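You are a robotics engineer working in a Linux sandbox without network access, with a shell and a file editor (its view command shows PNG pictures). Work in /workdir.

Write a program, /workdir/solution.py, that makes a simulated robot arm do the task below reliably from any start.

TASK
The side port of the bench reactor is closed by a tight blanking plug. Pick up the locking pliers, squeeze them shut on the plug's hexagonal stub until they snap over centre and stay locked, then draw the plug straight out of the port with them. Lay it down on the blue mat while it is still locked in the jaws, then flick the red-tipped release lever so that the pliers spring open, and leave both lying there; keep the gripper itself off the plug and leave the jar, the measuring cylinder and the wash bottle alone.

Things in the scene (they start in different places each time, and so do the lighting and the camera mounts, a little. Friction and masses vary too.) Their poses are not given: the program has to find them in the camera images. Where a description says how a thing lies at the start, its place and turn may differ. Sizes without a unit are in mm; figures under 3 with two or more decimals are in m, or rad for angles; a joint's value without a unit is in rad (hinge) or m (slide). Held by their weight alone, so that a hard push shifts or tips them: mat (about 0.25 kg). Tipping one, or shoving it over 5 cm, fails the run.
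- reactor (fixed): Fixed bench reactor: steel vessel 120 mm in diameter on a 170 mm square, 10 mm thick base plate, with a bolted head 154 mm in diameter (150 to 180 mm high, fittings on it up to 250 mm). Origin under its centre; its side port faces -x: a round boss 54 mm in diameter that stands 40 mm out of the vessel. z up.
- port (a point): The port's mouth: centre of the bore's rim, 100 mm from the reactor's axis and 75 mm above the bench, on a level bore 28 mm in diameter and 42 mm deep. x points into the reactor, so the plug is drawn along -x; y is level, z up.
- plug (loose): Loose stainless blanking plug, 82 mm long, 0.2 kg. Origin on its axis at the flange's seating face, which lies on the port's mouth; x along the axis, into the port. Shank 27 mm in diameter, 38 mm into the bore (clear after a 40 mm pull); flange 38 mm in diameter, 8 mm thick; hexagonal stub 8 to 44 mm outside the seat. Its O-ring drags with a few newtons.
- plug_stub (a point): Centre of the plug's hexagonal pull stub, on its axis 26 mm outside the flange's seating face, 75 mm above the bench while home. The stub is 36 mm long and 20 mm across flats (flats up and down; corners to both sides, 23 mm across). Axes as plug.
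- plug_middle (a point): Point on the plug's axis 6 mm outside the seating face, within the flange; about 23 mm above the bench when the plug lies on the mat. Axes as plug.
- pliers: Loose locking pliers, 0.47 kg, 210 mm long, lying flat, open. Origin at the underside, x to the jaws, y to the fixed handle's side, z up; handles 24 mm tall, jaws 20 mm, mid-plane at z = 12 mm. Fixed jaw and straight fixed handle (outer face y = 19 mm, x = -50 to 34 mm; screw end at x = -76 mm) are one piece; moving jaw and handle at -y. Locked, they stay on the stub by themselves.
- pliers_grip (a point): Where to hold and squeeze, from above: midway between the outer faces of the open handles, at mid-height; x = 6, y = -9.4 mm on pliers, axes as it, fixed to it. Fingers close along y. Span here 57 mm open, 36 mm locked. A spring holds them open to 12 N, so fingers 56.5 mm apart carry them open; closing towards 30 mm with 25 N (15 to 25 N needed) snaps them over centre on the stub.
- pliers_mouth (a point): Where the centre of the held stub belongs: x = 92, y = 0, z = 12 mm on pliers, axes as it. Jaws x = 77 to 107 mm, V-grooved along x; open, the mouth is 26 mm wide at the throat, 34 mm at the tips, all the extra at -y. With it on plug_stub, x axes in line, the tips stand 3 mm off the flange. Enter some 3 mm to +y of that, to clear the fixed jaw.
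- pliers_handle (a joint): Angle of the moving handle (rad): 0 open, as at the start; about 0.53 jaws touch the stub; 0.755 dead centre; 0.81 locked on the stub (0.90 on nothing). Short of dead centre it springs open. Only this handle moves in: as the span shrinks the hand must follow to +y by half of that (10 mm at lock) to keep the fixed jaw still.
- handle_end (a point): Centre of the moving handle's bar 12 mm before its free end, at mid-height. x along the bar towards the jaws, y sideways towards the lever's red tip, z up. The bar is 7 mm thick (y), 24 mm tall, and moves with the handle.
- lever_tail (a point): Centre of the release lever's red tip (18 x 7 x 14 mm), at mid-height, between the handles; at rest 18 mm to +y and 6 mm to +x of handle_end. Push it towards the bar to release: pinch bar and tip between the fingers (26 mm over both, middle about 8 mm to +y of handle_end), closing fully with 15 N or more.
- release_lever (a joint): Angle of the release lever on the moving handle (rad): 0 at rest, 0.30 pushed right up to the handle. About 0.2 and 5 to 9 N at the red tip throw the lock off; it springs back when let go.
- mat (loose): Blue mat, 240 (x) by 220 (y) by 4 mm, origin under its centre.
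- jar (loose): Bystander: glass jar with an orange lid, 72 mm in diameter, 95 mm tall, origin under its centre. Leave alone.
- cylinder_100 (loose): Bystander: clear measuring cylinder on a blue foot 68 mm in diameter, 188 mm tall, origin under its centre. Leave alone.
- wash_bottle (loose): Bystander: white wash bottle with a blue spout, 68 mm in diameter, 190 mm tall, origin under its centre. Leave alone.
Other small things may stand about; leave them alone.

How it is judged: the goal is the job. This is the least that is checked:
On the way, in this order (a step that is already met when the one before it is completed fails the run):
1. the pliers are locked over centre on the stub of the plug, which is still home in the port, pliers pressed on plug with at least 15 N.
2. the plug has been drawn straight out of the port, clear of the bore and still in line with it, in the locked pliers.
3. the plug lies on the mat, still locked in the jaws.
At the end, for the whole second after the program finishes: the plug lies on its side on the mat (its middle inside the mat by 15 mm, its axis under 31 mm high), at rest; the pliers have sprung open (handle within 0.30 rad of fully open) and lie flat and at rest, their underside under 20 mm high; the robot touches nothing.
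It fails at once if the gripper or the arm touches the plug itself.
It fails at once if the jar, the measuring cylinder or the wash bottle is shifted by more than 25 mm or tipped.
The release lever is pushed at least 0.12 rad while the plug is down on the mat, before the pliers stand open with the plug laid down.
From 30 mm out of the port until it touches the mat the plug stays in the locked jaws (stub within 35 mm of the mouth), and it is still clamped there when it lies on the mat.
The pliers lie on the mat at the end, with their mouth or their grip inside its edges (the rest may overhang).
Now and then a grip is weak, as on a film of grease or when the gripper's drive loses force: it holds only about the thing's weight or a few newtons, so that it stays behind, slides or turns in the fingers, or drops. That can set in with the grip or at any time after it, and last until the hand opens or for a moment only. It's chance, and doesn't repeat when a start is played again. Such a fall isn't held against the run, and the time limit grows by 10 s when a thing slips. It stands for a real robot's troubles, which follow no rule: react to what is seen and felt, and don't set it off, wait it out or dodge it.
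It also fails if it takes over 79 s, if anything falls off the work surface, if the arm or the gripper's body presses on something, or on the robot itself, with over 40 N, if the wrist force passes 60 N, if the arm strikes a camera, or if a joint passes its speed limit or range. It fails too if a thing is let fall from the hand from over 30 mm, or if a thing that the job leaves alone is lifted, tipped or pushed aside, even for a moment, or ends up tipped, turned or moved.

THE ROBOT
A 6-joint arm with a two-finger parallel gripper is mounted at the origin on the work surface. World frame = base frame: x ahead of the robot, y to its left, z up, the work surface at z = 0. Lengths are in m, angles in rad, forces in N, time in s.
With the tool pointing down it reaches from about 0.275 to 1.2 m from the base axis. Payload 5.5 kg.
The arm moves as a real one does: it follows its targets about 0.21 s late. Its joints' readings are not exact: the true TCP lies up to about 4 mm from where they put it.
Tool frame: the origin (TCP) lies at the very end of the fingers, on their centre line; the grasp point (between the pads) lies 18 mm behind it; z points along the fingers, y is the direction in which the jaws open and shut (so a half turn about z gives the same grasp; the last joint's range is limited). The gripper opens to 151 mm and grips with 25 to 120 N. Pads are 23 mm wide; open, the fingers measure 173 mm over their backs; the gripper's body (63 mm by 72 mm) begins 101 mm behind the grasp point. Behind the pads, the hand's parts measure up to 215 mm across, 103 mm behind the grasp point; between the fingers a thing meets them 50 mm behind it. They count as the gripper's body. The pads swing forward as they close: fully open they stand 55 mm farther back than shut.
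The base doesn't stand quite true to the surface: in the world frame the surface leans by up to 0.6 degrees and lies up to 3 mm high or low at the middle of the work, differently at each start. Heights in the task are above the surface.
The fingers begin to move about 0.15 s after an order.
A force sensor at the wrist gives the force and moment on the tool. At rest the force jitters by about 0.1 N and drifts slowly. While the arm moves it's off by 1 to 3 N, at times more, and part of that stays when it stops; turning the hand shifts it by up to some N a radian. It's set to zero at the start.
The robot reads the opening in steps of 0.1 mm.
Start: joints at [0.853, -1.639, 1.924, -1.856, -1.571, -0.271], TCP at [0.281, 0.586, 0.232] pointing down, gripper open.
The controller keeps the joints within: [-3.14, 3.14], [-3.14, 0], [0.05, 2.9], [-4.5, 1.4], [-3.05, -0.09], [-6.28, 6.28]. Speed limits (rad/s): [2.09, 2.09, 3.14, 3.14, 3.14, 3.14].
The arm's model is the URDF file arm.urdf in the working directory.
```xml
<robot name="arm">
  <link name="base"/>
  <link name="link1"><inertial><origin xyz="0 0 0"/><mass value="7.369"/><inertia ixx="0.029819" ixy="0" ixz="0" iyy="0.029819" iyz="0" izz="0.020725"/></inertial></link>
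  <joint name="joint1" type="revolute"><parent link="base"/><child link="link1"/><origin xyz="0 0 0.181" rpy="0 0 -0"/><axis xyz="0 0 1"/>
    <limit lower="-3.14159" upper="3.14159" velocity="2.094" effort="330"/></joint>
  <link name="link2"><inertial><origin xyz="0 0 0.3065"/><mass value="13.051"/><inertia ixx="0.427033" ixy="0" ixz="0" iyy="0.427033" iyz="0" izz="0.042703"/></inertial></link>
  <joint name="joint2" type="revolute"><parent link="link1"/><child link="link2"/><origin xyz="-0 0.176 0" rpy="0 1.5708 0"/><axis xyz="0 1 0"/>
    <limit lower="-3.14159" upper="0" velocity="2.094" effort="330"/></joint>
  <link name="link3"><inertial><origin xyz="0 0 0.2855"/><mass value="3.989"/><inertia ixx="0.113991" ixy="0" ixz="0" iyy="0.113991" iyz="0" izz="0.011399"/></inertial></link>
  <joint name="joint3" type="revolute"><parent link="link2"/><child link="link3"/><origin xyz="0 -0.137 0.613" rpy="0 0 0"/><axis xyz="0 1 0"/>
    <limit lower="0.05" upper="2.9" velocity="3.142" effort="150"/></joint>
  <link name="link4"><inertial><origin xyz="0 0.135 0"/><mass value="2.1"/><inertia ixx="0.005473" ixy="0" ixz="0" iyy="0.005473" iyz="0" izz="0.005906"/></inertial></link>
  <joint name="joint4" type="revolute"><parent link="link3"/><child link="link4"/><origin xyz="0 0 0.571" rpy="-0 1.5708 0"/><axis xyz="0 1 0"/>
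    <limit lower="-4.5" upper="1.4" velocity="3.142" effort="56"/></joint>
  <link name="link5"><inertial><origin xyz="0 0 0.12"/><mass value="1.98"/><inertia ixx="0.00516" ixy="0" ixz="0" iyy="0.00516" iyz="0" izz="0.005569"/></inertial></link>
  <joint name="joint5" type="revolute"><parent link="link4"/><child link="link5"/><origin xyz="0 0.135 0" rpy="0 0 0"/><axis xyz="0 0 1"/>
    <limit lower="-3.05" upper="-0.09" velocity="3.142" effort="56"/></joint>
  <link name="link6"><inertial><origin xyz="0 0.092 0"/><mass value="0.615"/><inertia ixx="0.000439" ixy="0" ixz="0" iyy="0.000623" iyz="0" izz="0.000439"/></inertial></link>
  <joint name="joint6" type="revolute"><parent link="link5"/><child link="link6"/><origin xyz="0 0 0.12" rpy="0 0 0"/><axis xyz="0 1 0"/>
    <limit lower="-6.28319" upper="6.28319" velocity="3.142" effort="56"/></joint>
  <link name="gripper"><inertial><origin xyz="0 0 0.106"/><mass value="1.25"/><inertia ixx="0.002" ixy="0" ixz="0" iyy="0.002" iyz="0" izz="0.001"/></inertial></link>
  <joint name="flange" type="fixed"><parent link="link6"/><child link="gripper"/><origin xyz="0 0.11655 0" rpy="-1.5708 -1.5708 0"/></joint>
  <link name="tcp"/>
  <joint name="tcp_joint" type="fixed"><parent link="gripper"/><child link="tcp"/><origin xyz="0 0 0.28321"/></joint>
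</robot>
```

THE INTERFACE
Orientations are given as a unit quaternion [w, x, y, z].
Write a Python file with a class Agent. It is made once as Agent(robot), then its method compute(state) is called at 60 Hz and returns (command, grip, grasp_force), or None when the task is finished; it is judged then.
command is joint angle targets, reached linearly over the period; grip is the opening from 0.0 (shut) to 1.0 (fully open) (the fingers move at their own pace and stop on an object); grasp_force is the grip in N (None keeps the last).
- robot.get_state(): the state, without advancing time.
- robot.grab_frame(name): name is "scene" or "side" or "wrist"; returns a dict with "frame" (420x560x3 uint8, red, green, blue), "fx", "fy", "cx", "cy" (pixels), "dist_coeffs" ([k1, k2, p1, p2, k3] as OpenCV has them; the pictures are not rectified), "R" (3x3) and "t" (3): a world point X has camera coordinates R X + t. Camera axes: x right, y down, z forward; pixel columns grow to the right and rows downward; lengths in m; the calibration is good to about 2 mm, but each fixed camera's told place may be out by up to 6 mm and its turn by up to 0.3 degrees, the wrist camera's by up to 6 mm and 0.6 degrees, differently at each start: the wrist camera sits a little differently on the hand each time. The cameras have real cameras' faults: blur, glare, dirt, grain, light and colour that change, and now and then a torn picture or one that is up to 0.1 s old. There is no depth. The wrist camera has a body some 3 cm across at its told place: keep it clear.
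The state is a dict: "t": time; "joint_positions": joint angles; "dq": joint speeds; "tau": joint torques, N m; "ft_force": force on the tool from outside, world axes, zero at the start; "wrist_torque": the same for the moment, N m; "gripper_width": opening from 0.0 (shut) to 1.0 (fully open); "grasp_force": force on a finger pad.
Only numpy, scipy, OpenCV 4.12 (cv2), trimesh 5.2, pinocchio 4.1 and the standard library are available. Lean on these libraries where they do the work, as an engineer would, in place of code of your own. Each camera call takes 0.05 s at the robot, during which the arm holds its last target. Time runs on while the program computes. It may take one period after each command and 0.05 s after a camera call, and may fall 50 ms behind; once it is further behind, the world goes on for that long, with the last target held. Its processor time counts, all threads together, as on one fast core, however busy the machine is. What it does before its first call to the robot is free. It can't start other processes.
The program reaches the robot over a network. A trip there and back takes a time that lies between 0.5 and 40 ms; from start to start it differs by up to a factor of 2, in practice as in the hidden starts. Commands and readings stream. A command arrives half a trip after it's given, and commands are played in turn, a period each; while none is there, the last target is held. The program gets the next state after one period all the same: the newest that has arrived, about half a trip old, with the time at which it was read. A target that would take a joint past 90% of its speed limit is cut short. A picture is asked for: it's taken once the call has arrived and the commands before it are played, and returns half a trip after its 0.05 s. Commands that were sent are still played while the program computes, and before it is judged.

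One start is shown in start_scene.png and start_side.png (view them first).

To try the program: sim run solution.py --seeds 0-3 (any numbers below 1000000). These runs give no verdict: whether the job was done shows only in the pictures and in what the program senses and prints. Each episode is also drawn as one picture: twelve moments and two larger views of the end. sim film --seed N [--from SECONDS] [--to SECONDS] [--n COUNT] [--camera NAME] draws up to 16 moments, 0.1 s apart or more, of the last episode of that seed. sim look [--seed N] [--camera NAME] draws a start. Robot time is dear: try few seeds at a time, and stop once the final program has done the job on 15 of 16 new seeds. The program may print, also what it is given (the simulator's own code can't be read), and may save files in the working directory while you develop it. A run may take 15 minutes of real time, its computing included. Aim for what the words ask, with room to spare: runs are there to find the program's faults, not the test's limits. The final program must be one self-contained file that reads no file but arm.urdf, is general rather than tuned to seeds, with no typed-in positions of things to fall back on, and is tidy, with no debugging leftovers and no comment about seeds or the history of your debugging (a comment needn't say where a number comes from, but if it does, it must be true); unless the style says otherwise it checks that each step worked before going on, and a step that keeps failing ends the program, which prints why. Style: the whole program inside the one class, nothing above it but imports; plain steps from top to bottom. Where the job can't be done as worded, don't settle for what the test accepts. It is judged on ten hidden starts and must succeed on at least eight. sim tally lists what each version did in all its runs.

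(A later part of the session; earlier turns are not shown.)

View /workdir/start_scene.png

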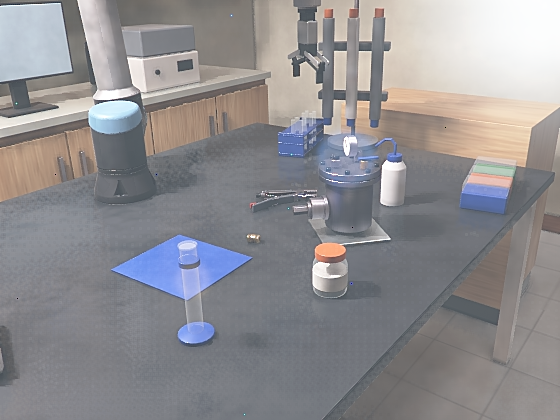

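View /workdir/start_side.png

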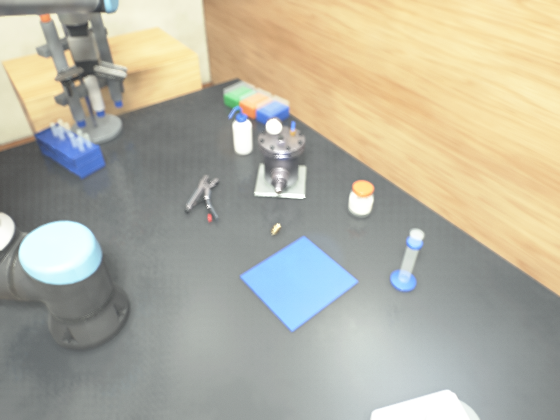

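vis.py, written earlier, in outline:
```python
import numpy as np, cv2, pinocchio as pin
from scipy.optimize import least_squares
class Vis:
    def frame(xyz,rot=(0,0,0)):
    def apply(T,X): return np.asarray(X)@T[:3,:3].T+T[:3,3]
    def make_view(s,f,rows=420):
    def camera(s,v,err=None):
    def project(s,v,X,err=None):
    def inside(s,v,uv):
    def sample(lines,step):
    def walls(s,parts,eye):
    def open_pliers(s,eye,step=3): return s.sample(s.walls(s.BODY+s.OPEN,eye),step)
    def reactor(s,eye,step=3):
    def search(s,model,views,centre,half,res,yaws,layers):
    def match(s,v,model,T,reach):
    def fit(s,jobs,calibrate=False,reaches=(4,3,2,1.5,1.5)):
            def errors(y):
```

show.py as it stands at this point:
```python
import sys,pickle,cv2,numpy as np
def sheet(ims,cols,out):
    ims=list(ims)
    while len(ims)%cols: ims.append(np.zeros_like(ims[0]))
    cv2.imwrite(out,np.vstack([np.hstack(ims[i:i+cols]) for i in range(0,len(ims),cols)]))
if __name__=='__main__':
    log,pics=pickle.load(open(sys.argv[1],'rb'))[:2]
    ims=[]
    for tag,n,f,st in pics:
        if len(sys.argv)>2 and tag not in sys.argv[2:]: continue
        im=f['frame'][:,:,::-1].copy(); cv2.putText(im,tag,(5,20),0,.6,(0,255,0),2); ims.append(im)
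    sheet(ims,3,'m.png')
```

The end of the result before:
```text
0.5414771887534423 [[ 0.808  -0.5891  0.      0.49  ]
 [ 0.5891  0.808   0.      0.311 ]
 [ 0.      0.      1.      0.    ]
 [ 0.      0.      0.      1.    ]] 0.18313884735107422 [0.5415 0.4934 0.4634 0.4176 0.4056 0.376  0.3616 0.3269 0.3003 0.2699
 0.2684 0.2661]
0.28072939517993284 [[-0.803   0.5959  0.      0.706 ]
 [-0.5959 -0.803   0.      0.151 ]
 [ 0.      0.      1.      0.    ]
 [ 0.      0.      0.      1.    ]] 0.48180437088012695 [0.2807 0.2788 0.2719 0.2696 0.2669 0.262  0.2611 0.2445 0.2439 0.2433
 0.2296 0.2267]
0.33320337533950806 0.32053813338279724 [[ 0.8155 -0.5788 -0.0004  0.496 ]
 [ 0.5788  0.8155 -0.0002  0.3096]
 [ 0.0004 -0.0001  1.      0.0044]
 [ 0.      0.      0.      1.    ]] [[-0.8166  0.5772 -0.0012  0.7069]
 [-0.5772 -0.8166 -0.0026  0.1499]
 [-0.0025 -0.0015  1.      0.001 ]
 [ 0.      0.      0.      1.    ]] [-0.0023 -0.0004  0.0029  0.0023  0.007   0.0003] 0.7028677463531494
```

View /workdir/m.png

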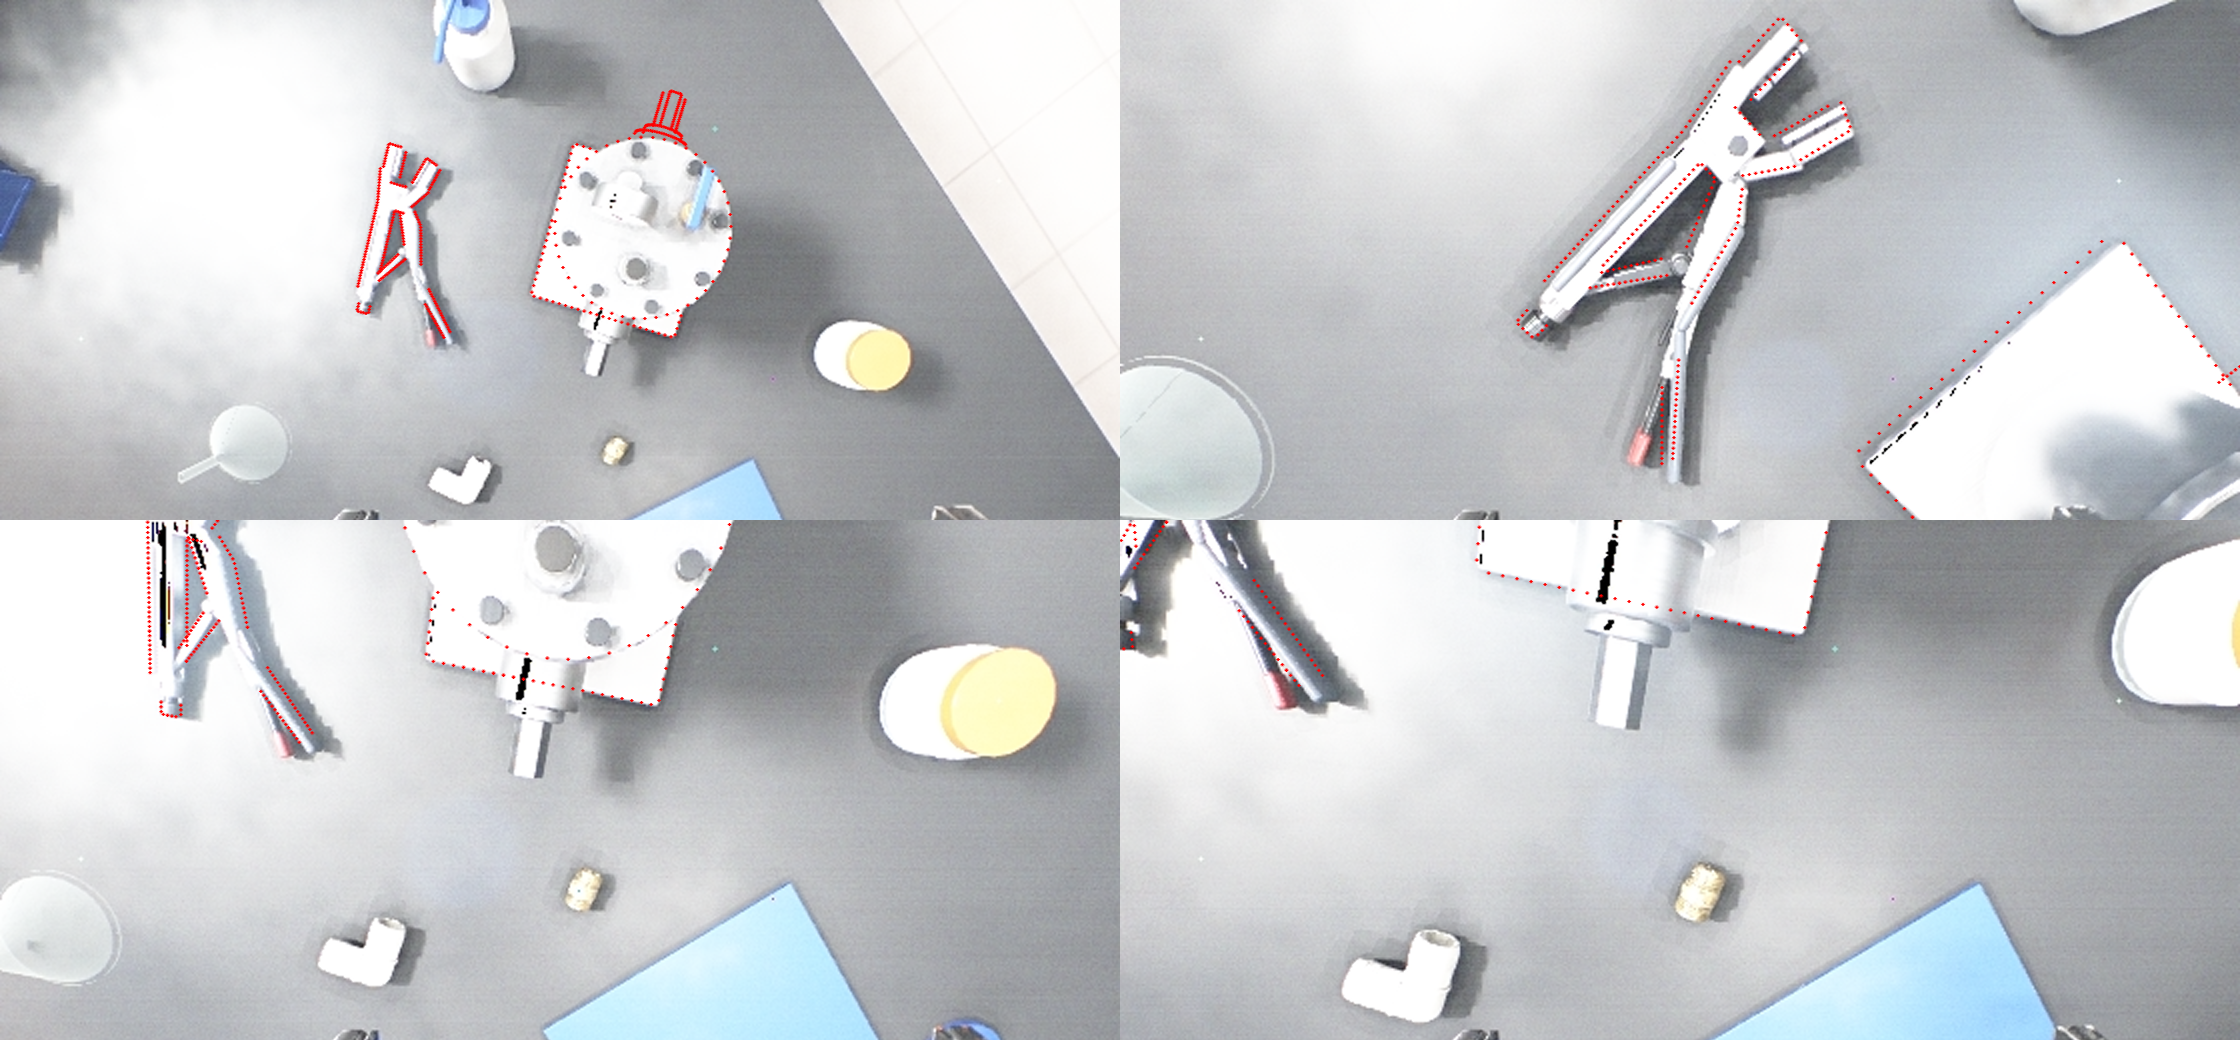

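```bash
cd /workdir; cat > t2.py <<'E'
from vis import *; import pickle,glob,time
np.set_printoptions(precision=4,suppress=True); cv2.setNumThreads(1)
s=Vis(); log,pics=pickle.load(open(glob.glob('data/c1*')[0],'rb'))
V={t:s.make_view(f,250) for t,n,f,st in pics}
P=s.frame([.496,.3096,0],[0,0,.617]);R=s.frame([.707,.15,0],[0,0,.615])
sg=[.02,.02,.004,.005,.005,.1]
for m,T,ks in ((s.open_pliers,P,('over','pl1','pl2','re1')),(s.reactor,R,('over','pl1','pl2','re1','re2','g0'))):
  for k in ks:
    (X,a),=s.fit([(m,T,sg,[V[k]])],False,(8,6,4,3,2,1.5,1.5)); print(k,X[:3,3]*1000,pin.log3(X[:3,:3]),round(a,2))
(P,a),(R,b)=s.fit([(s.open_pliers,P,sg,[V[k] for k in('over','pl1','pl2')]),(s.reactor,R,sg,[V[k] for k in('over','pl1','re1','re2','pl2')])],True,(8,8,6,6,4,3,2,1.5,1.5))
print(a,b,P,R,s.mount_error)
import show; show.sheet([s.draw(V[k],[(s.open_pliers,P),(s.reactor,R)])[:520] for k in ('pl1','pl2','re1','re2')],2,'m.png')
E
python3 t2.py
```

View /workdir/m.png

```text
over [491.486  313.1428  -0.3157] [0.0004 0.0003 0.6234] 0.59
pl1 [496.2283 308.6781   1.522 ] [ 0.0002 -0.0001  0.6186] 0.74
pl2 [498.8426 307.4451   1.6173] [-0.0004 -0.0002  0.6187] 0.62
re1 [494.7737 306.9608  -0.3014] [-0.      0.      0.5886] 0.46
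over [703.7721 150.0834   1.586 ] [0.0014 0.0006 0.6183] 0.68
pl1 [708.271  146.1164   1.9029] [0.0019 0.001  0.6147] 0.71
pl2 [711.9952 142.964    1.3071] [0.0002 0.     0.6127] 0.76
re1 [705.9977 149.3246  -0.0732] [0.0006 0.0009 0.6138] 0.66
re2 [706.4061 149.5659   1.3076] [ 0.0005 -0.0004  0.6227] 0.52
g0 [707.3117 149.3089  -0.4951] [ 0.0005 -0.0014  0.6159] 0.58
0.6358642578125 0.6682895421981812 [[ 0.8157 -0.5785  0.      0.503 ]
 [ 0.5785  0.8157 -0.0003  0.3128]
 [ 0.0001  0.0003  1.      0.0018]
 [ 0.      0.      0.      1.    ]] [[ 0.8191 -0.5737 -0.0017  0.7141]
 [ 0.5737  0.8191 -0.0023  0.1505]
 [ 0.0027  0.0009  1.      0.0024]
 [ 0.      0.      0.      1.    ]] [-0.     -0.0059  0.      0.0017  0.009   0.005 ]
```

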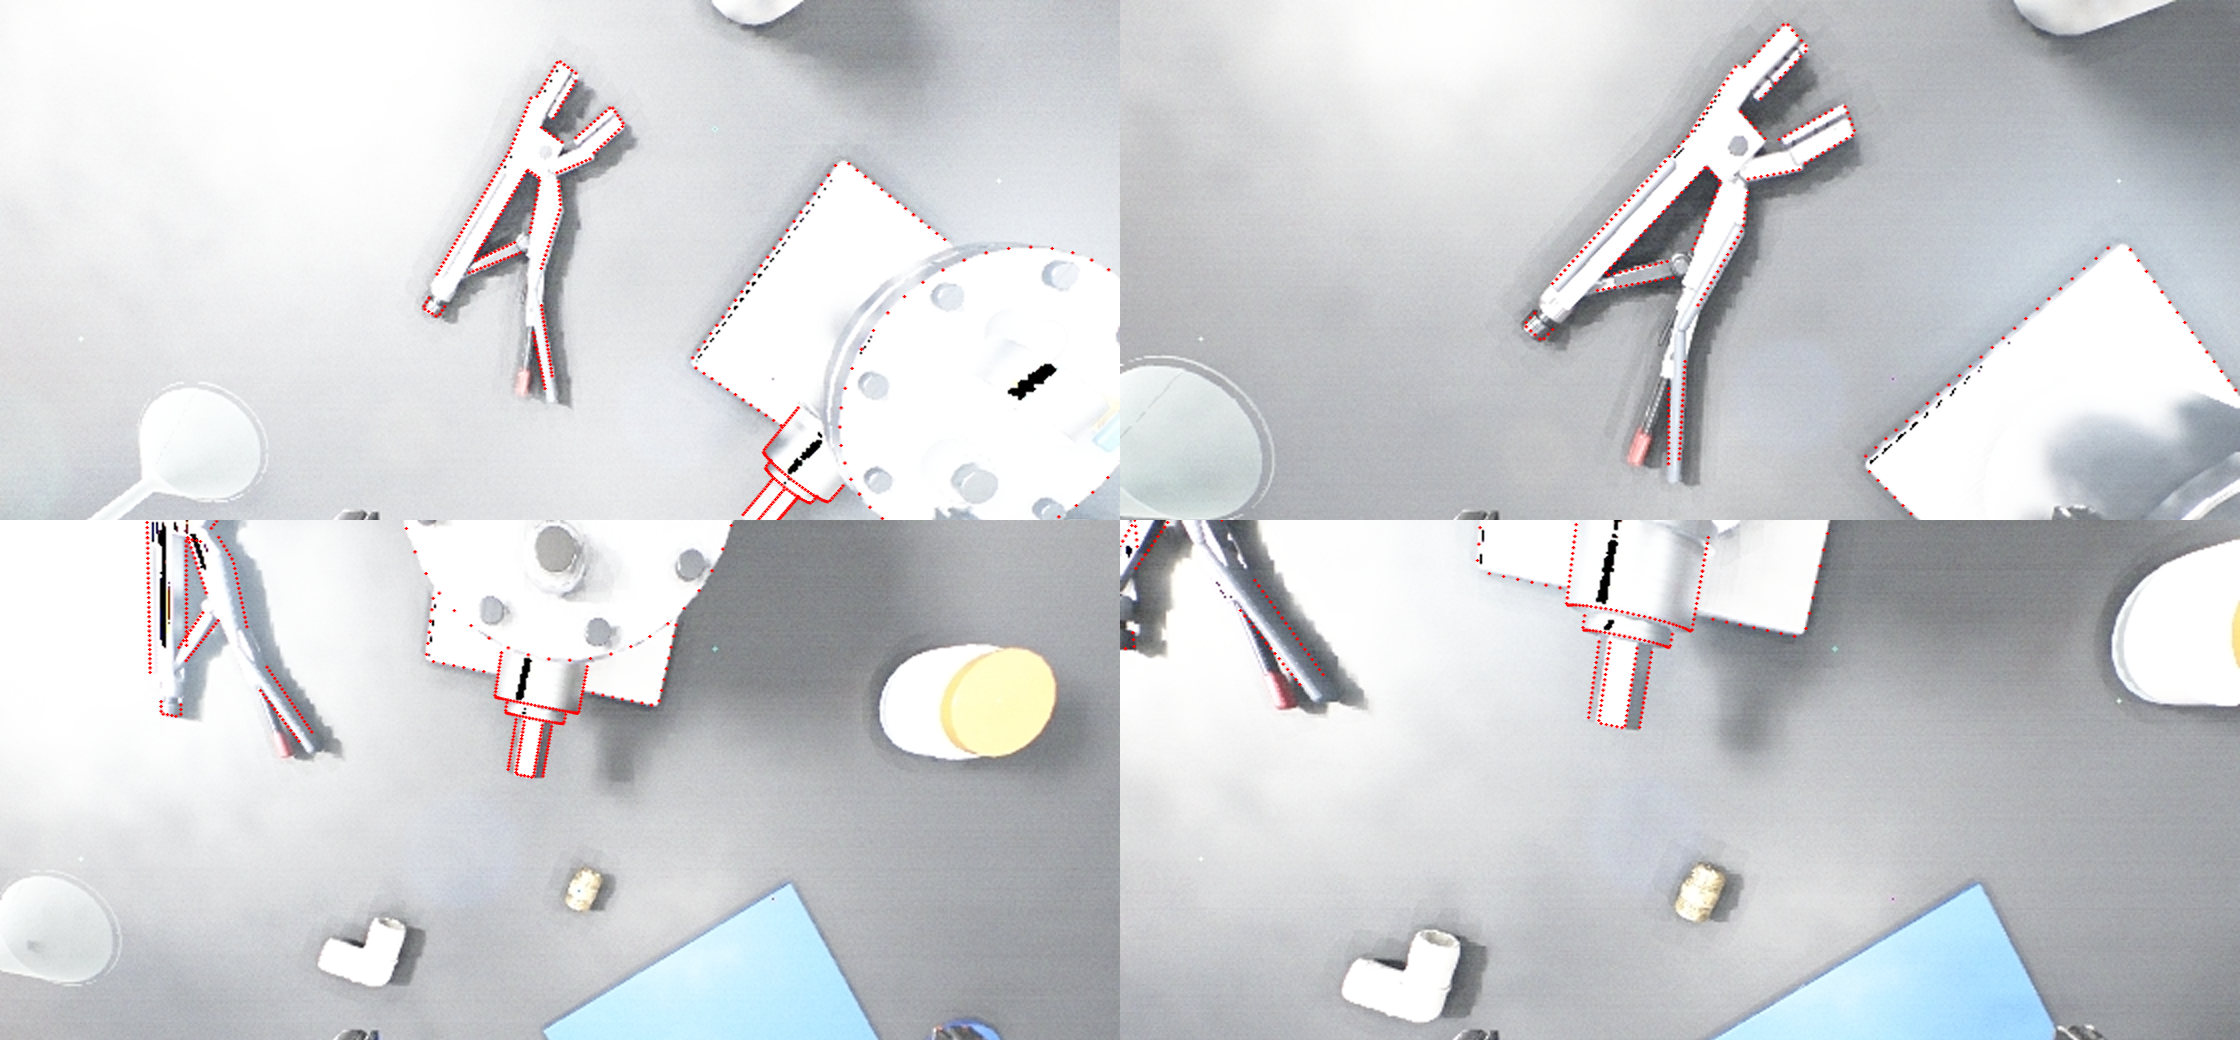

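```bash
cd /workdir; cat > p_head.py <<'E'
import cv2
import numpy as np
import pinocchio as pin


class Agent:
E
cat > p_vis.py <<'E'
    # ------------------------------------------------------------------ geometry

    @staticmethod
    def frame(xyz=(0, 0, 0), rotation=(0, 0, 0)):
        pose = np.eye(4)
        pose[:3, :3] = pin.exp3(np.array(rotation, float))
        pose[:3, 3] = xyz
        return pose

    @staticmethod
    def apply(pose, points):
        return np.asarray(points) @ pose[:3, :3].T + pose[:3, 3]

    @staticmethod
    def heading(pose):
        return np.arctan2(pose[1, 0], pose[0, 0])

    # ------------------------------------------------------------------ edge models
    # A model gives the points (m) and directions of the edges that show from `eye`.

    @staticmethod
    def sample(lines, step):
        """Points every `step` mm along polylines given in mm."""
        points, directions = [], []
        for line in lines:
            line = np.array(line, float)
            for a, b in zip(line[:-1], line[1:]):
                length = np.linalg.norm(b - a)
                n = max(1, round(length / step))
                points.append(a + np.outer((np.arange(n) + 0.5) / n, b - a))
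                directions.append(np.tile((b - a) / length, (n, 1)))
        return np.vstack(points) / 1000, np.vstack(directions)

    @staticmethod
    def walls(parts, eye):
        """Outline of upright walls: the foot of those that face the eye, else their top."""
        lines = []
        for low, high, outline in parts:
            for (ax, ay), (bx, by) in zip(outline[:-1], outline[1:]):
                facing = (bx - ax) * (eye[1] * 1000 - ay) > (by - ay) * (eye[0] * 1000 - ax)
                z = low if facing else high
                lines.append([(ax, ay, z), (bx, by, z)])
        return lines

    def open_pliers(self, eye, step=3):
        return self.sample(self.walls(self.FIXED_PART + self.OPEN_PART, eye), step)

    def mat_model(self, eye, step=8):
        corners = [(-120, -110), (-120, 110), (120, 110), (120, -110), (-120, -110)]
        return self.sample(self.walls([(2, 4, corners)], eye), max(step, 8))

    def port_model(self, eye, step=3):
        """Stub, flange and boss, in the reactor's frame."""
        ex, ey, ez = eye * 1000 - (0, 0, 75)
        lines = [[(-144, y, z), (-110, y, z)]
                 for y, z in ((-11.55, 75), (-5.77, 85), (5.77, 85), (11.55, 75))]
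        end = 85 if ex > -144 else 65
        lines.append([(-144, -5.77, end), (-144, 5.77, end)])
        towards = np.arctan2(ez, ey)
        for radius, front, back in ((19, -108, -101), (27, -100, -76)):
            half = np.arccos(radius / np.hypot(ey, ez))
            for a in (towards - half, towards + half):
                lines.append([(x, radius * np.cos(a), 75 + radius * np.sin(a)) for x in (front, back)])
            a = towards + np.linspace(-0.9, 0.9, 9) * half
            lines.append(np.c_[np.full(9, front), radius * np.cos(a), 75 + radius * np.sin(a)])
        return self.sample(lines, 0.7 * step)

    def reactor_model(self, eye, step=3):
        a = np.linspace(0, 2 * np.pi, 49)
        head = np.c_[77 * np.cos(a), 77 * np.sin(a), np.full(49, 180)]
        plate = self.walls([(0, 10, [(-85, -85), (-85, 85), (85, 85), (85, -85), (-85, -85)])], eye)
        parts = self.sample([head] + plate, max(step, 7)), self.port_model(eye, step)
        points, directions = (np.vstack(both) for both in zip(*parts))

        def crossing(z):
            return points + (eye - points) * ((z - points[:, 2:]) / (eye[2] - points[:, 2:]))

        seen = (points[:, 2] > 0.02) | (crossing(0.075)[:, 0] > 0) | (abs(crossing(0.075)[:, 1]) > 0.03)
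        for z, radius in ((0.08, 0.061), (0.15, 0.079), (0.179, 0.079)):
            seen &= (points[:, 2] > z) | (np.linalg.norm(crossing(z)[:, :2], axis=1) > radius)
        return points[seen], directions[seen]

    # ------------------------------------------------------------------ vision

    def make_view(self, shot, rows):
        """A picture ready for use; from row `rows` down the fingers are in the way."""
        told = np.eye(4)
        told[:3, :3], told[:3, 3] = shot["R"].T, -shot["R"].T @ shot["t"]
        image = cv2.GaussianBlur(shot["frame"].astype(np.float32), (0, 0), 0.7)
        return dict(shot, told=told, image=image, rows=rows)

    def project(self, view, points, mount=None):
        mount = self.mount_error if mount is None else mount
        camera = view["told"] @ self.frame(mount[:3], mount[3:])
        local = (points - camera[:3, 3]) @ camera[:3, :3]
        x, y = (np.clip(local[..., i] / local[..., 2], -1.1, 1.1) for i in (0, 1))
        k1, k2, p1, p2, k3 = view["dist_coeffs"]
        r2 = x * x + y * y
        radial = 1 + r2 * (k1 + r2 * (k2 + r2 * k3))
        u = x * radial + 2 * p1 * x * y + p2 * (r2 + 2 * x * x)
        v = y * radial + 2 * p2 * x * y + p1 * (r2 + 2 * y * y)
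        return np.stack([u * view["fx"] + view["cx"], v * view["fy"] + view["cy"]], -1)

    @staticmethod
    def in_picture(view, uv):
        u, v = uv[..., 0], uv[..., 1]
        return (u > 2) & (u < view["image"].shape[1] - 3) & (v > 2) & (v < view["rows"])

    def search(self, model, views, centre, half, cell, layers):
        """Try every place and turn on a grid. Returns the best level pose and its score, 0 to 1."""
        points, directions = model(np.array([0, 0, 5.0]), cell * 2000)
        pad = int(np.hypot(points[:, 0], points[:, 1]).max() / cell) + 2
        n = 2 * int(half / cell) + 1
        axis = (np.arange(n + 2 * pad) - pad - n // 2) * cell
        xs, ys = np.meshgrid(centre[0] + axis, centre[1] + axis)

        # Edge evidence in plan view, for each height and eight edge directions.
        maps = np.zeros((len(layers), 8, *xs.shape), np.float32)
        for view in views:
            blur = max(0.3, 0.4 * cell * view["fx"] / view["told"][2, 3])
            image = cv2.GaussianBlur(view["image"], (0, 0), blur)
            for layer, z in enumerate(layers):
                uv = self.project(view, np.stack([xs, ys, np.full_like(xs, z)], -1)).astype(np.float32)
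                plan = cv2.remap(image, uv, None, cv2.INTER_LINEAR, borderMode=cv2.BORDER_REPLICATE)
                gx, gy = cv2.Sobel(plan, -1, 1, 0, scale=1 / 8), cv2.Sobel(plan, -1, 0, 1, scale=1 / 8)
                cos2, sin2 = (gy * gy - gx * gx).mean(2), (-2 * gx * gy).mean(2)
                energy = np.hypot(cos2, sin2) + 1e-6
                strength = energy / (energy + 25) * self.in_picture(view, uv)
                for k, a in enumerate(np.arange(8, dtype=np.float32) * np.pi / 4):
                    along = np.maximum((cos2 * np.cos(a) + sin2 * np.sin(a)) / energy, 0)
                    maps[layer, k] += cv2.GaussianBlur(strength * (along ** 2 - 0.25), (0, 0), 0.8)

        point_layers = abs(points[:, 2:] - np.array(layers)).argmin(1)
        angles = np.arctan2(directions[:, 1], directions[:, 0])
        best, best_score = None, -np.inf
        for yaw in np.arange(0, 2 * np.pi, 1.6 / pad):
            cells = np.rint(self.apply(self.frame(rotation=(0, 0, yaw)), points)[:, :2] / cell).astype(int) + pad
            bins = np.rint((angles + yaw) * 8 / np.pi).astype(int) % 8
            total = np.zeros((n, n), np.float32)
            for (j, i), layer, k in zip(cells, point_layers, bins):
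                total += maps[layer, k, i:i + n, j:j + n]
            _, score, _, (j, i) = cv2.minMaxLoc(total)
            if score > best_score:
                best = self.frame((xs[i + pad, j + pad], ys[i + pad, j + pad], 0), (0, 0, yaw))
                best_score = score
        return best, best_score / (0.75 * len(points) * len(views))

    def match(self, view, model, pose, reach):
        """For each model point, the picture's edge within about `reach` pixels across it."""
        points, directions = model(self.apply(np.linalg.inv(pose), view["told"][:3, 3]))
        uv = self.project(view, self.apply(pose, points))
        along = self.project(view, self.apply(pose, points + 1e-3 * directions)) - uv
        seen = self.in_picture(view, uv)
        points, uv, along = points[seen], uv[seen], along[seen]
        if not len(points):
            return points, uv, along, np.zeros(0)
        along /= np.linalg.norm(along, axis=1, keepdims=True)
        across = along[:, ::-1] * (1, -1)
        offsets = np.arange(-reach - 1, reach + 1.01, 0.25)
        line = uv[:, None] + offsets[:, None] * across[:, None]
        strip = sum(cv2.remap(view["image"], (line + side * along[:, None]).astype(np.float32), None,
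                              cv2.INTER_CUBIC, borderMode=cv2.BORDER_REPLICATE) for side in (-1, 0, 1)) / 3
        slope = np.sqrt(((strip[:, 4:] - strip[:, :-4]) ** 2).mean(2))
        before, here, after, offsets = slope[:, :-2], slope[:, 1:-1], slope[:, 2:], offsets[3:-3]
        peaks = here * (here >= before) * (here > after)
        pick = np.arange(len(points)), (peaks * np.exp(-(offsets / reach) ** 2)).argmax(1)
        bend = np.minimum(before[pick] - 2 * here[pick] + after[pick], -1e-6)
        shift = offsets[pick[1]] + 0.125 * np.clip((before[pick] - after[pick]) / bend, -1, 1)
        return points, uv + shift[:, None] * across, across, peaks[pick] ** 2 / (peaks[pick] ** 2 + 36)

    def fit(self, things, calibrate=False, reaches=(6, 4, 3, 2, 1.5)):
        """Robust least squares of things (model, pose, spread of the pose, views) on edges.

        With `calibrate` the camera's mount is solved for as well. Returns for each thing its
        pose and the share of its edges that were found in place.
        """
        x = np.r_[np.zeros(6 * len(things)), self.mount_error]
        free = len(x) if calibrate else len(x) - 6
        prior = np.concatenate([thing[2] for thing in things] + [self.MOUNT_SPREAD])[:free] ** -2.0

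        def poses(x):
            return [thing[1] @ self.frame(d[:3], d[3:]) for thing, d in zip(things, x.reshape(-1, 6))]

        def errors(x):
            now = poses(x)
            return np.concatenate([((self.project(view, self.apply(now[i], points), x[-6:]) - uv) * across).sum(1)
                                   for i, view, points, uv, across, _ in matches])

        for turn, reach in enumerate(reaches):
            matches = []
            for i, ((model, _, spread, views), pose) in enumerate(zip(things, poses(x))):
                for view in views:
                    if calibrate and turn == 0:
                        # The views still disagree by the mount's error: match each on its own.
                        alone = self.fit([(model, pose, spread, [view])], reaches=(9, 6, 4, 2))[0][0]
                        matches.append((i, view, *self.match(view, model, alone, 2)))
                    else:
                        matches.append((i, view, *self.match(view, model, pose, reach)))
            weights = np.concatenate([m[5] for m in matches])
            error = errors(x)
            jacobian = np.array([(errors(x + 1e-5 * u) - error) / 1e-5 for u in np.eye(len(x))[:free]]).T
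            step = np.zeros(free)
            for _ in range(6):
                w = weights / (1 + ((error + jacobian @ step) / (0.3 * reach)) ** 2) / 4
                step = -np.linalg.solve(jacobian.T @ (w[:, None] * jacobian) + np.diag(prior),
                                        jacobian.T @ (w * error) + prior * x[:free])
            x[:free] += step
            self.mount_error = x[-6:].copy()
        found = weights * (abs(errors(x)) < 0.7)
        owners = np.concatenate([np.full(len(m[5]), m[0]) for m in matches])
        return [(pose, found[owners == i].sum() / max(20, (owners == i).sum())) for i, pose in enumerate(poses(x))]
E
cat > p_const.py <<'E'
    # Walls of the pliers in mm: (foot, top, outline with the steel on its right).
    FIXED_PART = [(4, 22, [(-50, 19), (46, 19), (81, 24.5)]), (2, 22, [(81, 21.5), (107, 21.5), (107, 7), (77, 7)]),
                  (2, 22, [(68.5, 11), (68.5, -8)]), (2, 22, [(42, -7), (42, 4), (-28, 4)]),
                  (10, 14, [(-66, 4), (-76, 4), (-76, 16), (-66, 16)])]
    OPEN_PART = [(2,22,[(74,-12),(103.5,-21),(99,-34),(73,-27)]),(4,20,[(72,-28.5),(50,-13)]),(2,22,[(48,-17),(34,-28),(-8,-39)]),(2,22,[(-30,-53),(-72,-90)]),
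          (2,22,[(-78,-88),(-46,-57)]),(2,22,[(8,-20),(42,-6.5)]),(8,16,[(-5,-22),(-38,2)]),(8,16,[(-30,3),(-2,-15)])]
    MOUNT_SPREAD = np.array([0.004] * 3 + [0.006] * 3)
    LYING = np.array([0.02, 0.02, 0.004, 0.005, 0.005, 0.1])
    PERIOD = 1 / 60
    STROKE = 0.151

    def __init__(self, robot):
        self.robot = robot
        self.arm = pin.buildModelFromUrdf("arm.urdf")
        self.arm_data = self.arm.createData()
        self.tcp_id = self.arm.getFrameId("tcp")
        self.state = robot.get_state()
        self.joints = np.array(self.state["joint_positions"])
        self.target = self.forward(self.joints)
        self.opening, self.force = self.STROKE, 25.0
        self.mount_error = np.zeros(6)
        self.steps = self.job()

    def compute(self, state):
        self.state = state
        try:
            next(self.steps)
        except StopIteration:
            return None
        except RuntimeError as reason:
            print(f"Stopped at {state['t']:.1f} s: {reason}")
            return None
        return self.joints, self.opening / self.STROKE, self.force

E
cat > p_mot.py <<'E'
    # ------------------------------------------------------------------ motion

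    def forward(self, joints):
        pin.framesForwardKinematics(self.arm, self.arm_data, np.array(joints))
        return self.arm_data.oMf[self.tcp_id].homogeneous.copy()

    def inverse(self, pose, joints):
        for _ in range(20):
            now = self.forward(joints)
            error = np.r_[pose[:3, 3] - now[:3, 3], pin.log3(pose[:3, :3] @ now[:3, :3].T)]
            if abs(error).max() < 1e-6:
                return joints
            jacobian = pin.computeFrameJacobian(self.arm, self.arm_data, joints, self.tcp_id, pin.LOCAL_WORLD_ALIGNED)
            step = np.linalg.solve(jacobian, error)
            joints = joints + step / max(1, 2 * abs(step).max())
        raise RuntimeError("the arm cannot reach a pose it needs")

    def aim(self, pose):
        self.joints, self.target = self.inverse(pose, self.joints), pose.copy()

    def tcp(self):
        return self.forward(self.state["joint_positions"])

    def width(self):
        return self.state["gripper_width"] * self.STROKE

    @staticmethod
    def setback(width):
        """How far the fingertips stand behind the TCP: they swing on arcs of about 80 mm."""
        return 0.08 - np.sqrt(0.08 ** 2 - (width / 2) ** 2)

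    def hand(self, xyz, yaw, tilt=0.0):
        """The tool pointing down with its x axis at `yaw`, the fingers tilted towards x."""
        return self.frame(xyz, (0, 0, yaw)) @ self.frame(rotation=(np.pi, 0, 0)) @ self.frame(rotation=(0, tilt, 0))

    def wait(self, seconds):
        for _ in range(round(seconds / self.PERIOD)):
            yield

    def move(self, pose, speed=0.4):
        """A smooth straight move at a mean `speed`."""
        start = self.target
        shift, turn = pose[:3, 3] - start[:3, 3], pin.log3(pose[:3, :3] @ start[:3, :3].T)
        swing = abs(self.inverse(pose, self.joints) - self.joints) / self.arm.velocityLimit
        distance = np.linalg.norm(shift)
        seconds = max(0.2, distance / speed, 1.6 * np.sqrt(distance), 2.8 * swing.max())
        for u in np.linspace(0, 1, int(seconds / self.PERIOD) + 1)[1:]:
            s = u ** 3 * (10 - 15 * u + 6 * u * u)
            now = self.frame(start[:3, 3] + s * shift, s * turn)
            now[:3, :3] = now[:3, :3] @ start[:3, :3]
            self.aim(now)
            yield

    def settle(self):
        """Wait until the arm has caught up with its target."""
        for _ in range(60):
            if abs(self.state["joint_positions"] - self.joints).max() < 6e-4:
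                return
            yield

    def feel(self, seconds=0.15):
        """The mean force on the tool."""
        forces = []
        for _ in self.wait(seconds):
            yield
            forces.append(self.state["ft_force"])
        return np.mean(forces, 0)

    def picture(self):
        yield from self.settle()
        yield from self.wait(0.1)
        return self.make_view(self.robot.grab_frame("wrist"), 245 if self.width() > 0.12 else 210)

    def look(self, point, distance, yaw, lean=0.0):
        """Photograph `point` from `distance` away, along a ray `lean` off the vertical."""
        ray = np.array([np.sin(lean) * np.cos(yaw), np.sin(lean) * np.sin(yaw), -np.cos(lean)])
        pose = self.hand((0, 0, 0), yaw, lean + 0.1)
        pose[:3, 3] = point - distance * ray - pose[:3, :3] @ self.camera_in_hand
        yield from self.move(pose)
        return (yield from self.picture())

E
cat > p_job.py <<'E'
    def job(self):
        aims=[]
        for name in ("scene","side"):
            v=self.make_view(self.robot.grab_frame(name),420); c=v["told"]; aims.append(c[:3,3]-c[:3,2]*c[2,3]/c[2,2]); yield
        middle=np.mean(aims,0)
        v=self.make_view(self.robot.grab_frame("wrist"),245)
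        self.camera_in_hand=self.apply(np.linalg.inv(self.tcp()),v["told"][:3,3])
        yield
        over=[]
        for side in (.15,-.12):
            over.append((yield from self.look(middle+(0,side,0),.85,0.)))
        pliers,a=self.search(self.open_pliers,over,middle,.4,.004,[.018])
        reactor,b=self.search(self.reactor_model,over,middle,.35,.005,[.01,.08,.18])
        mat,c=self.search(self.mat_model,over,middle,.55,.008,[.004])
        reactor=self.fit([(self.reactor_model,reactor,self.LYING,over)])[0][0]
        turns=[self.fit([(self.port_model,reactor@self.frame(rotation=(0,0,k*np.pi/2)),self.LYING/10,over)],reaches=(2,1.5))[0] for k in range(4)]
        reactor=max(turns,key=lambda t:t[1])[0]
        (mat,d),=self.fit([(self.mat_model,mat,self.LYING,over)])
        print(self.state['t'],'scores',a,b,c,d,[round(t[1],2) for t in turns])
        for T in (pliers,reactor,mat): print(T[:3,3],self.heading(T))
        self.note('coarse',(pliers,reactor,mat))
        if a<.2 or b<.2: return
        rv=[]; yaw=self.heading(reactor); port=self.apply(reactor,(-.1,0,.075))
        for dist,dy,lean in ((.40,-.6,.35),(.27,0,0),(.40,.6,.35)):
            rv.append((yield from self.look(port,dist,yaw+dy,lean)))
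        pv=[]; yaw=self.heading(pliers); mid=self.apply(pliers,(.01,-.015,.012))
        for dist,dy,lean in ((.46,.5*np.sign(self.heading(self.target)-yaw),.25),(.36,0,0)):
            pv.append((yield from self.look(mid,dist,yaw+dy,lean)))
        (pliers,a),(reactor,b)=self.fit([(self.open_pliers,pliers,self.LYING,over+pv),(self.reactor_model,reactor,self.LYING,over+rv)],True,(12,3,2,1.5))
        yield
        print(self.state['t'],'fit',a,b,self.mount_error)
        for T in (pliers,reactor): print(T[:3,3],pin.log3(T[:3,:3]))
        self.note('fine',(pliers,reactor,self.mount_error))
        if a<.3: return
        self.opening=.08; yaw=self.heading(pliers)
        g=self.apply(pliers,(.006,-.0094,0))
        yield from self.move(self.hand(g+(0,0,.04),yaw))
        yield from self.picture()
        yield from self.move(self.hand(g+(0,0,.007-self.setback(.08)),yaw),.06)
        yield from self.picture()
        yield from self.wait(.2)
        f0=yield from self.feel()
        for i in range(240):
            self.aim(self.frame((0,0,-.004/60))@self.target); yield
            if self.state['ft_force'][2]-f0[2]>3: break
        z=self.tcp()[2,3]+self.setback(.08); print('touch',self.state['t'],i,(z-g[2])*1000)
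        g[2]=z
        yield from self.move(self.hand(g+(0,0,.003-self.setback(.0565)),yaw),.06)
        yield from self.settle()
        self.note('close',0)
        for w in np.linspace(.066,.0565,30):
            self.opening=w; yield
        yield from self.wait(.4)
        yield from self.picture()
        print('grasp',self.width(),self.state['grasp_force'],self.state['ft_force'])
        low=self.target
        yield from self.move(self.frame((0,0,.063))@low,.1)
        yield from self.picture()
        yield from self.wait(.7)
        yield from self.picture()
        print('lift',self.width(),self.state['grasp_force'],self.state['ft_force'],self.target[:3,:3].T@self.state['wrist_torque'])

E
cat > p_dev.py <<'E'

import pickle, time
np.set_printoptions(precision=4,suppress=True,linewidth=160)
Plain=Agent
class Agent(Plain):
    def __init__(s,robot):
        s.log=[]; s.pics=[]; s.notes=[]; super().__init__(robot)
    def note(s,k,v): s.notes.append((s.state['t'],k,v))
    def make_view(s,shot,rows):
        s.pics.append((f"{len(s.pics)} t={s.state['t']:.1f}",rows,shot,dict(s.state))); return super().make_view(shot,rows)
    def compute(s,st):
        try: r=super().compute(st)
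        except Exception:
            import traceback; print(traceback.format_exc()); r=None
        s.log.append((dict(st),s.joints.copy(),s.opening))
        if r is None:
            n=f'data/r_{int(time.time())%1000000}_{np.random.default_rng().integers(1000)}.pkl'; print(n)
            pickle.dump((s.log,s.pics,s.notes),open(n,'wb'))
        return r
E
cat > mk.sh <<'E'
cat p_head.py p_const.py p_job.py p_mot.py p_vis.py > core.py; cat core.py p_dev.py > dev.py
E
sh mk.sh; sim run dev.py --seeds 1-4
```

```text
seed 1: ran (23.31 s, 0.61 s of it while the program computed)
  peaks (forces smoothed over 0.04 s; joint_speed as a share of its limit): {'wrist_N': 20.26, 'joint_speed': 0.57}
  printed:
    3.9083 scores 0.6351604242434447 0.2994493710097446 0.7903794036514458 0.9549765751279634 [np.float64(0.67), np.float64(0.12), np.float64(0.06), np.float64(0.02)]
    [0.5007 0.2523 0.    ] 1.3333333333333335
    [ 0.7064  0.2178 -0.0002] 1.028302410367917
    [ 0.4436 -0.2046  0.0009] 3.1213054162955243
    12.45 fit 0.5633430643284575 0.7125647602556439 [ 0.0047 -0.0004  0.0005  0.0062  0.0028  0.0023]
    [ 0.5049  0.2467 -0.0006] [-0.0002  0.0019  1.3014]
    [ 0.7111  0.2098 -0.0023] [0.001  0.0036 1.0278]
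    touch 16.9833 89 1.9784846532526326
    grasp 0.056867320954907166 12.391880943614524 [-3.7819 -1.6662 17.0931]
    lift 0.05661899204244033 5.965308177065509 [ 0.1726 -0.04   -4.5425] [0.028  0.0112 0.002 ]
    data/r_214839_852.pkl
seed 2: ran (23.58 s, 0.4 s of it while the program computed)
  peaks (forces smoothed over 0.04 s; joint_speed as a share of its limit): {'wrist_N': 19.13, 'joint_speed': 0.59}
  printed:
    3.875 scores 0.5591526543043582 0.32502018097908264 0.7659961218121408 0.8634922422211746 [np.float64(0.62), np.float64(0.13), np.float64(0.11), np.float64(0.03)]
    [0.4951 0.2979 0.    ] 0.8
    [ 0.6809  0.1431 -0.0012] 0.6405592510755242
    [ 0.5063 -0.2148 -0.0009] 0.07821694950700396
    12.4083 fit 0.5013636162940492 0.6661936307855101 [ 0.0001 -0.0034 -0.0039  0.0017 -0.003  -0.0042]
    [0.4994 0.3043 0.0016] [0.0007 0.0015 0.7765]
    [0.6859 0.1465 0.0005] [0.0018 0.0005 0.644 ]
    touch 17.3417 116 0.13265663172834702
    grasp 0.056867320954907166 10.687187556177378 [-1.2516 -0.5221 10.5849]
    lift 0.05661899204244033 6.372353173792362 [-0.0531  0.0746 -4.8961] [0.0182 0.0387 0.0054]
    data/r_214838_778.pkl
seed 3: ran (23.48 s, 0.52 s of it while the program computed)
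  peaks (forces smoothed over 0.04 s; joint_speed as a share of its limit): {'wrist_N': 16.18, 'joint_speed': 0.58}
  printed:
    3.8833 scores 0.5781740502836147 0.3262086929813508 0.6731633153455011 0.8971334654709389 [np.float64(0.65), np.float64(0.09), np.float64(0.13), np.float64(0.08)]
    [0.5046 0.2529 0.    ] 1.2266666666666668
    [ 0.6896  0.0868 -0.0009] 0.8612565766709533
    [ 0.5511 -0.2091 -0.0039] -2.8665131029452873
    12.35 fit 0.5882091765708112 0.6022042160922113 [ 0.0005  0.0005 -0.0016  0.0038  0.0046  0.0002]
    [ 0.5059  0.2489 -0.002 ] [0.0002 0.0013 1.1901]
    [ 0.6923  0.0828 -0.0001] [-0.0022 -0.002   0.866 ]
    touch 17.2667 116 0.13136758620423475
    grasp 0.056867320954907166 12.153332074412901 [-3.7513 -1.0503 13.9531]
    lift 0.05661899204244033 6.306810155510902 [ 0.0802 -0.1499 -5.0399] [-0.0076  0.0184 -0.0035]
    data/r_214837_718.pkl
seed 4: ran (23.1 s, 0.51 s of it while the program computed)
  peaks (forces smoothed over 0.04 s; joint_speed as a share of its limit): {'wrist_N': 19.32, 'joint_speed': 0.59}
  printed:
    3.8333 scores 0.5444098578559028 0.2859731038411458 0.7654995973082794 0.9729946440300056 [np.float64(0.73), np.float64(0.11), np.float64(0.12), np.float64(0.07)]
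    [0.5401 0.278  0.    ] 1.12
    [ 0.7456  0.1429 -0.0015] 0.6352509654062233
    [ 0.5078 -0.2464 -0.0015] 3.072728044825612
    12.3667 fit 0.6783989439619348 0.7206662819602273 [ 0.0007  0.0031 -0.004   0.004   0.0018  0.0044]
    [0.5422 0.2745 0.0017] [0.0004 0.0006 1.1154]
    [0.746  0.1395 0.0009] [-0.0005  0.0057  0.6401]
    touch 16.8167 88 2.014900417516547
    grasp 0.056867320954907166 10.299646588646283 [-1.6623 -0.578  14.6248]
    lift 0.05661899204244033 5.577258802950382 [ 0.0842  0.2516 -4.5448] [0.0198 0.0152 0.0002]
    data/r_214840_749.pkl
seed 1 drawn, picture: /workdir/pics/film_7_1.png
seed 2 drawn, picture: /workdir/pics/film_7_2.png
seed 3 drawn, picture: /workdir/pics/film_7_3.png
seed 4 drawn, picture: /workdir/pics/film_7_4.png
4 run
```

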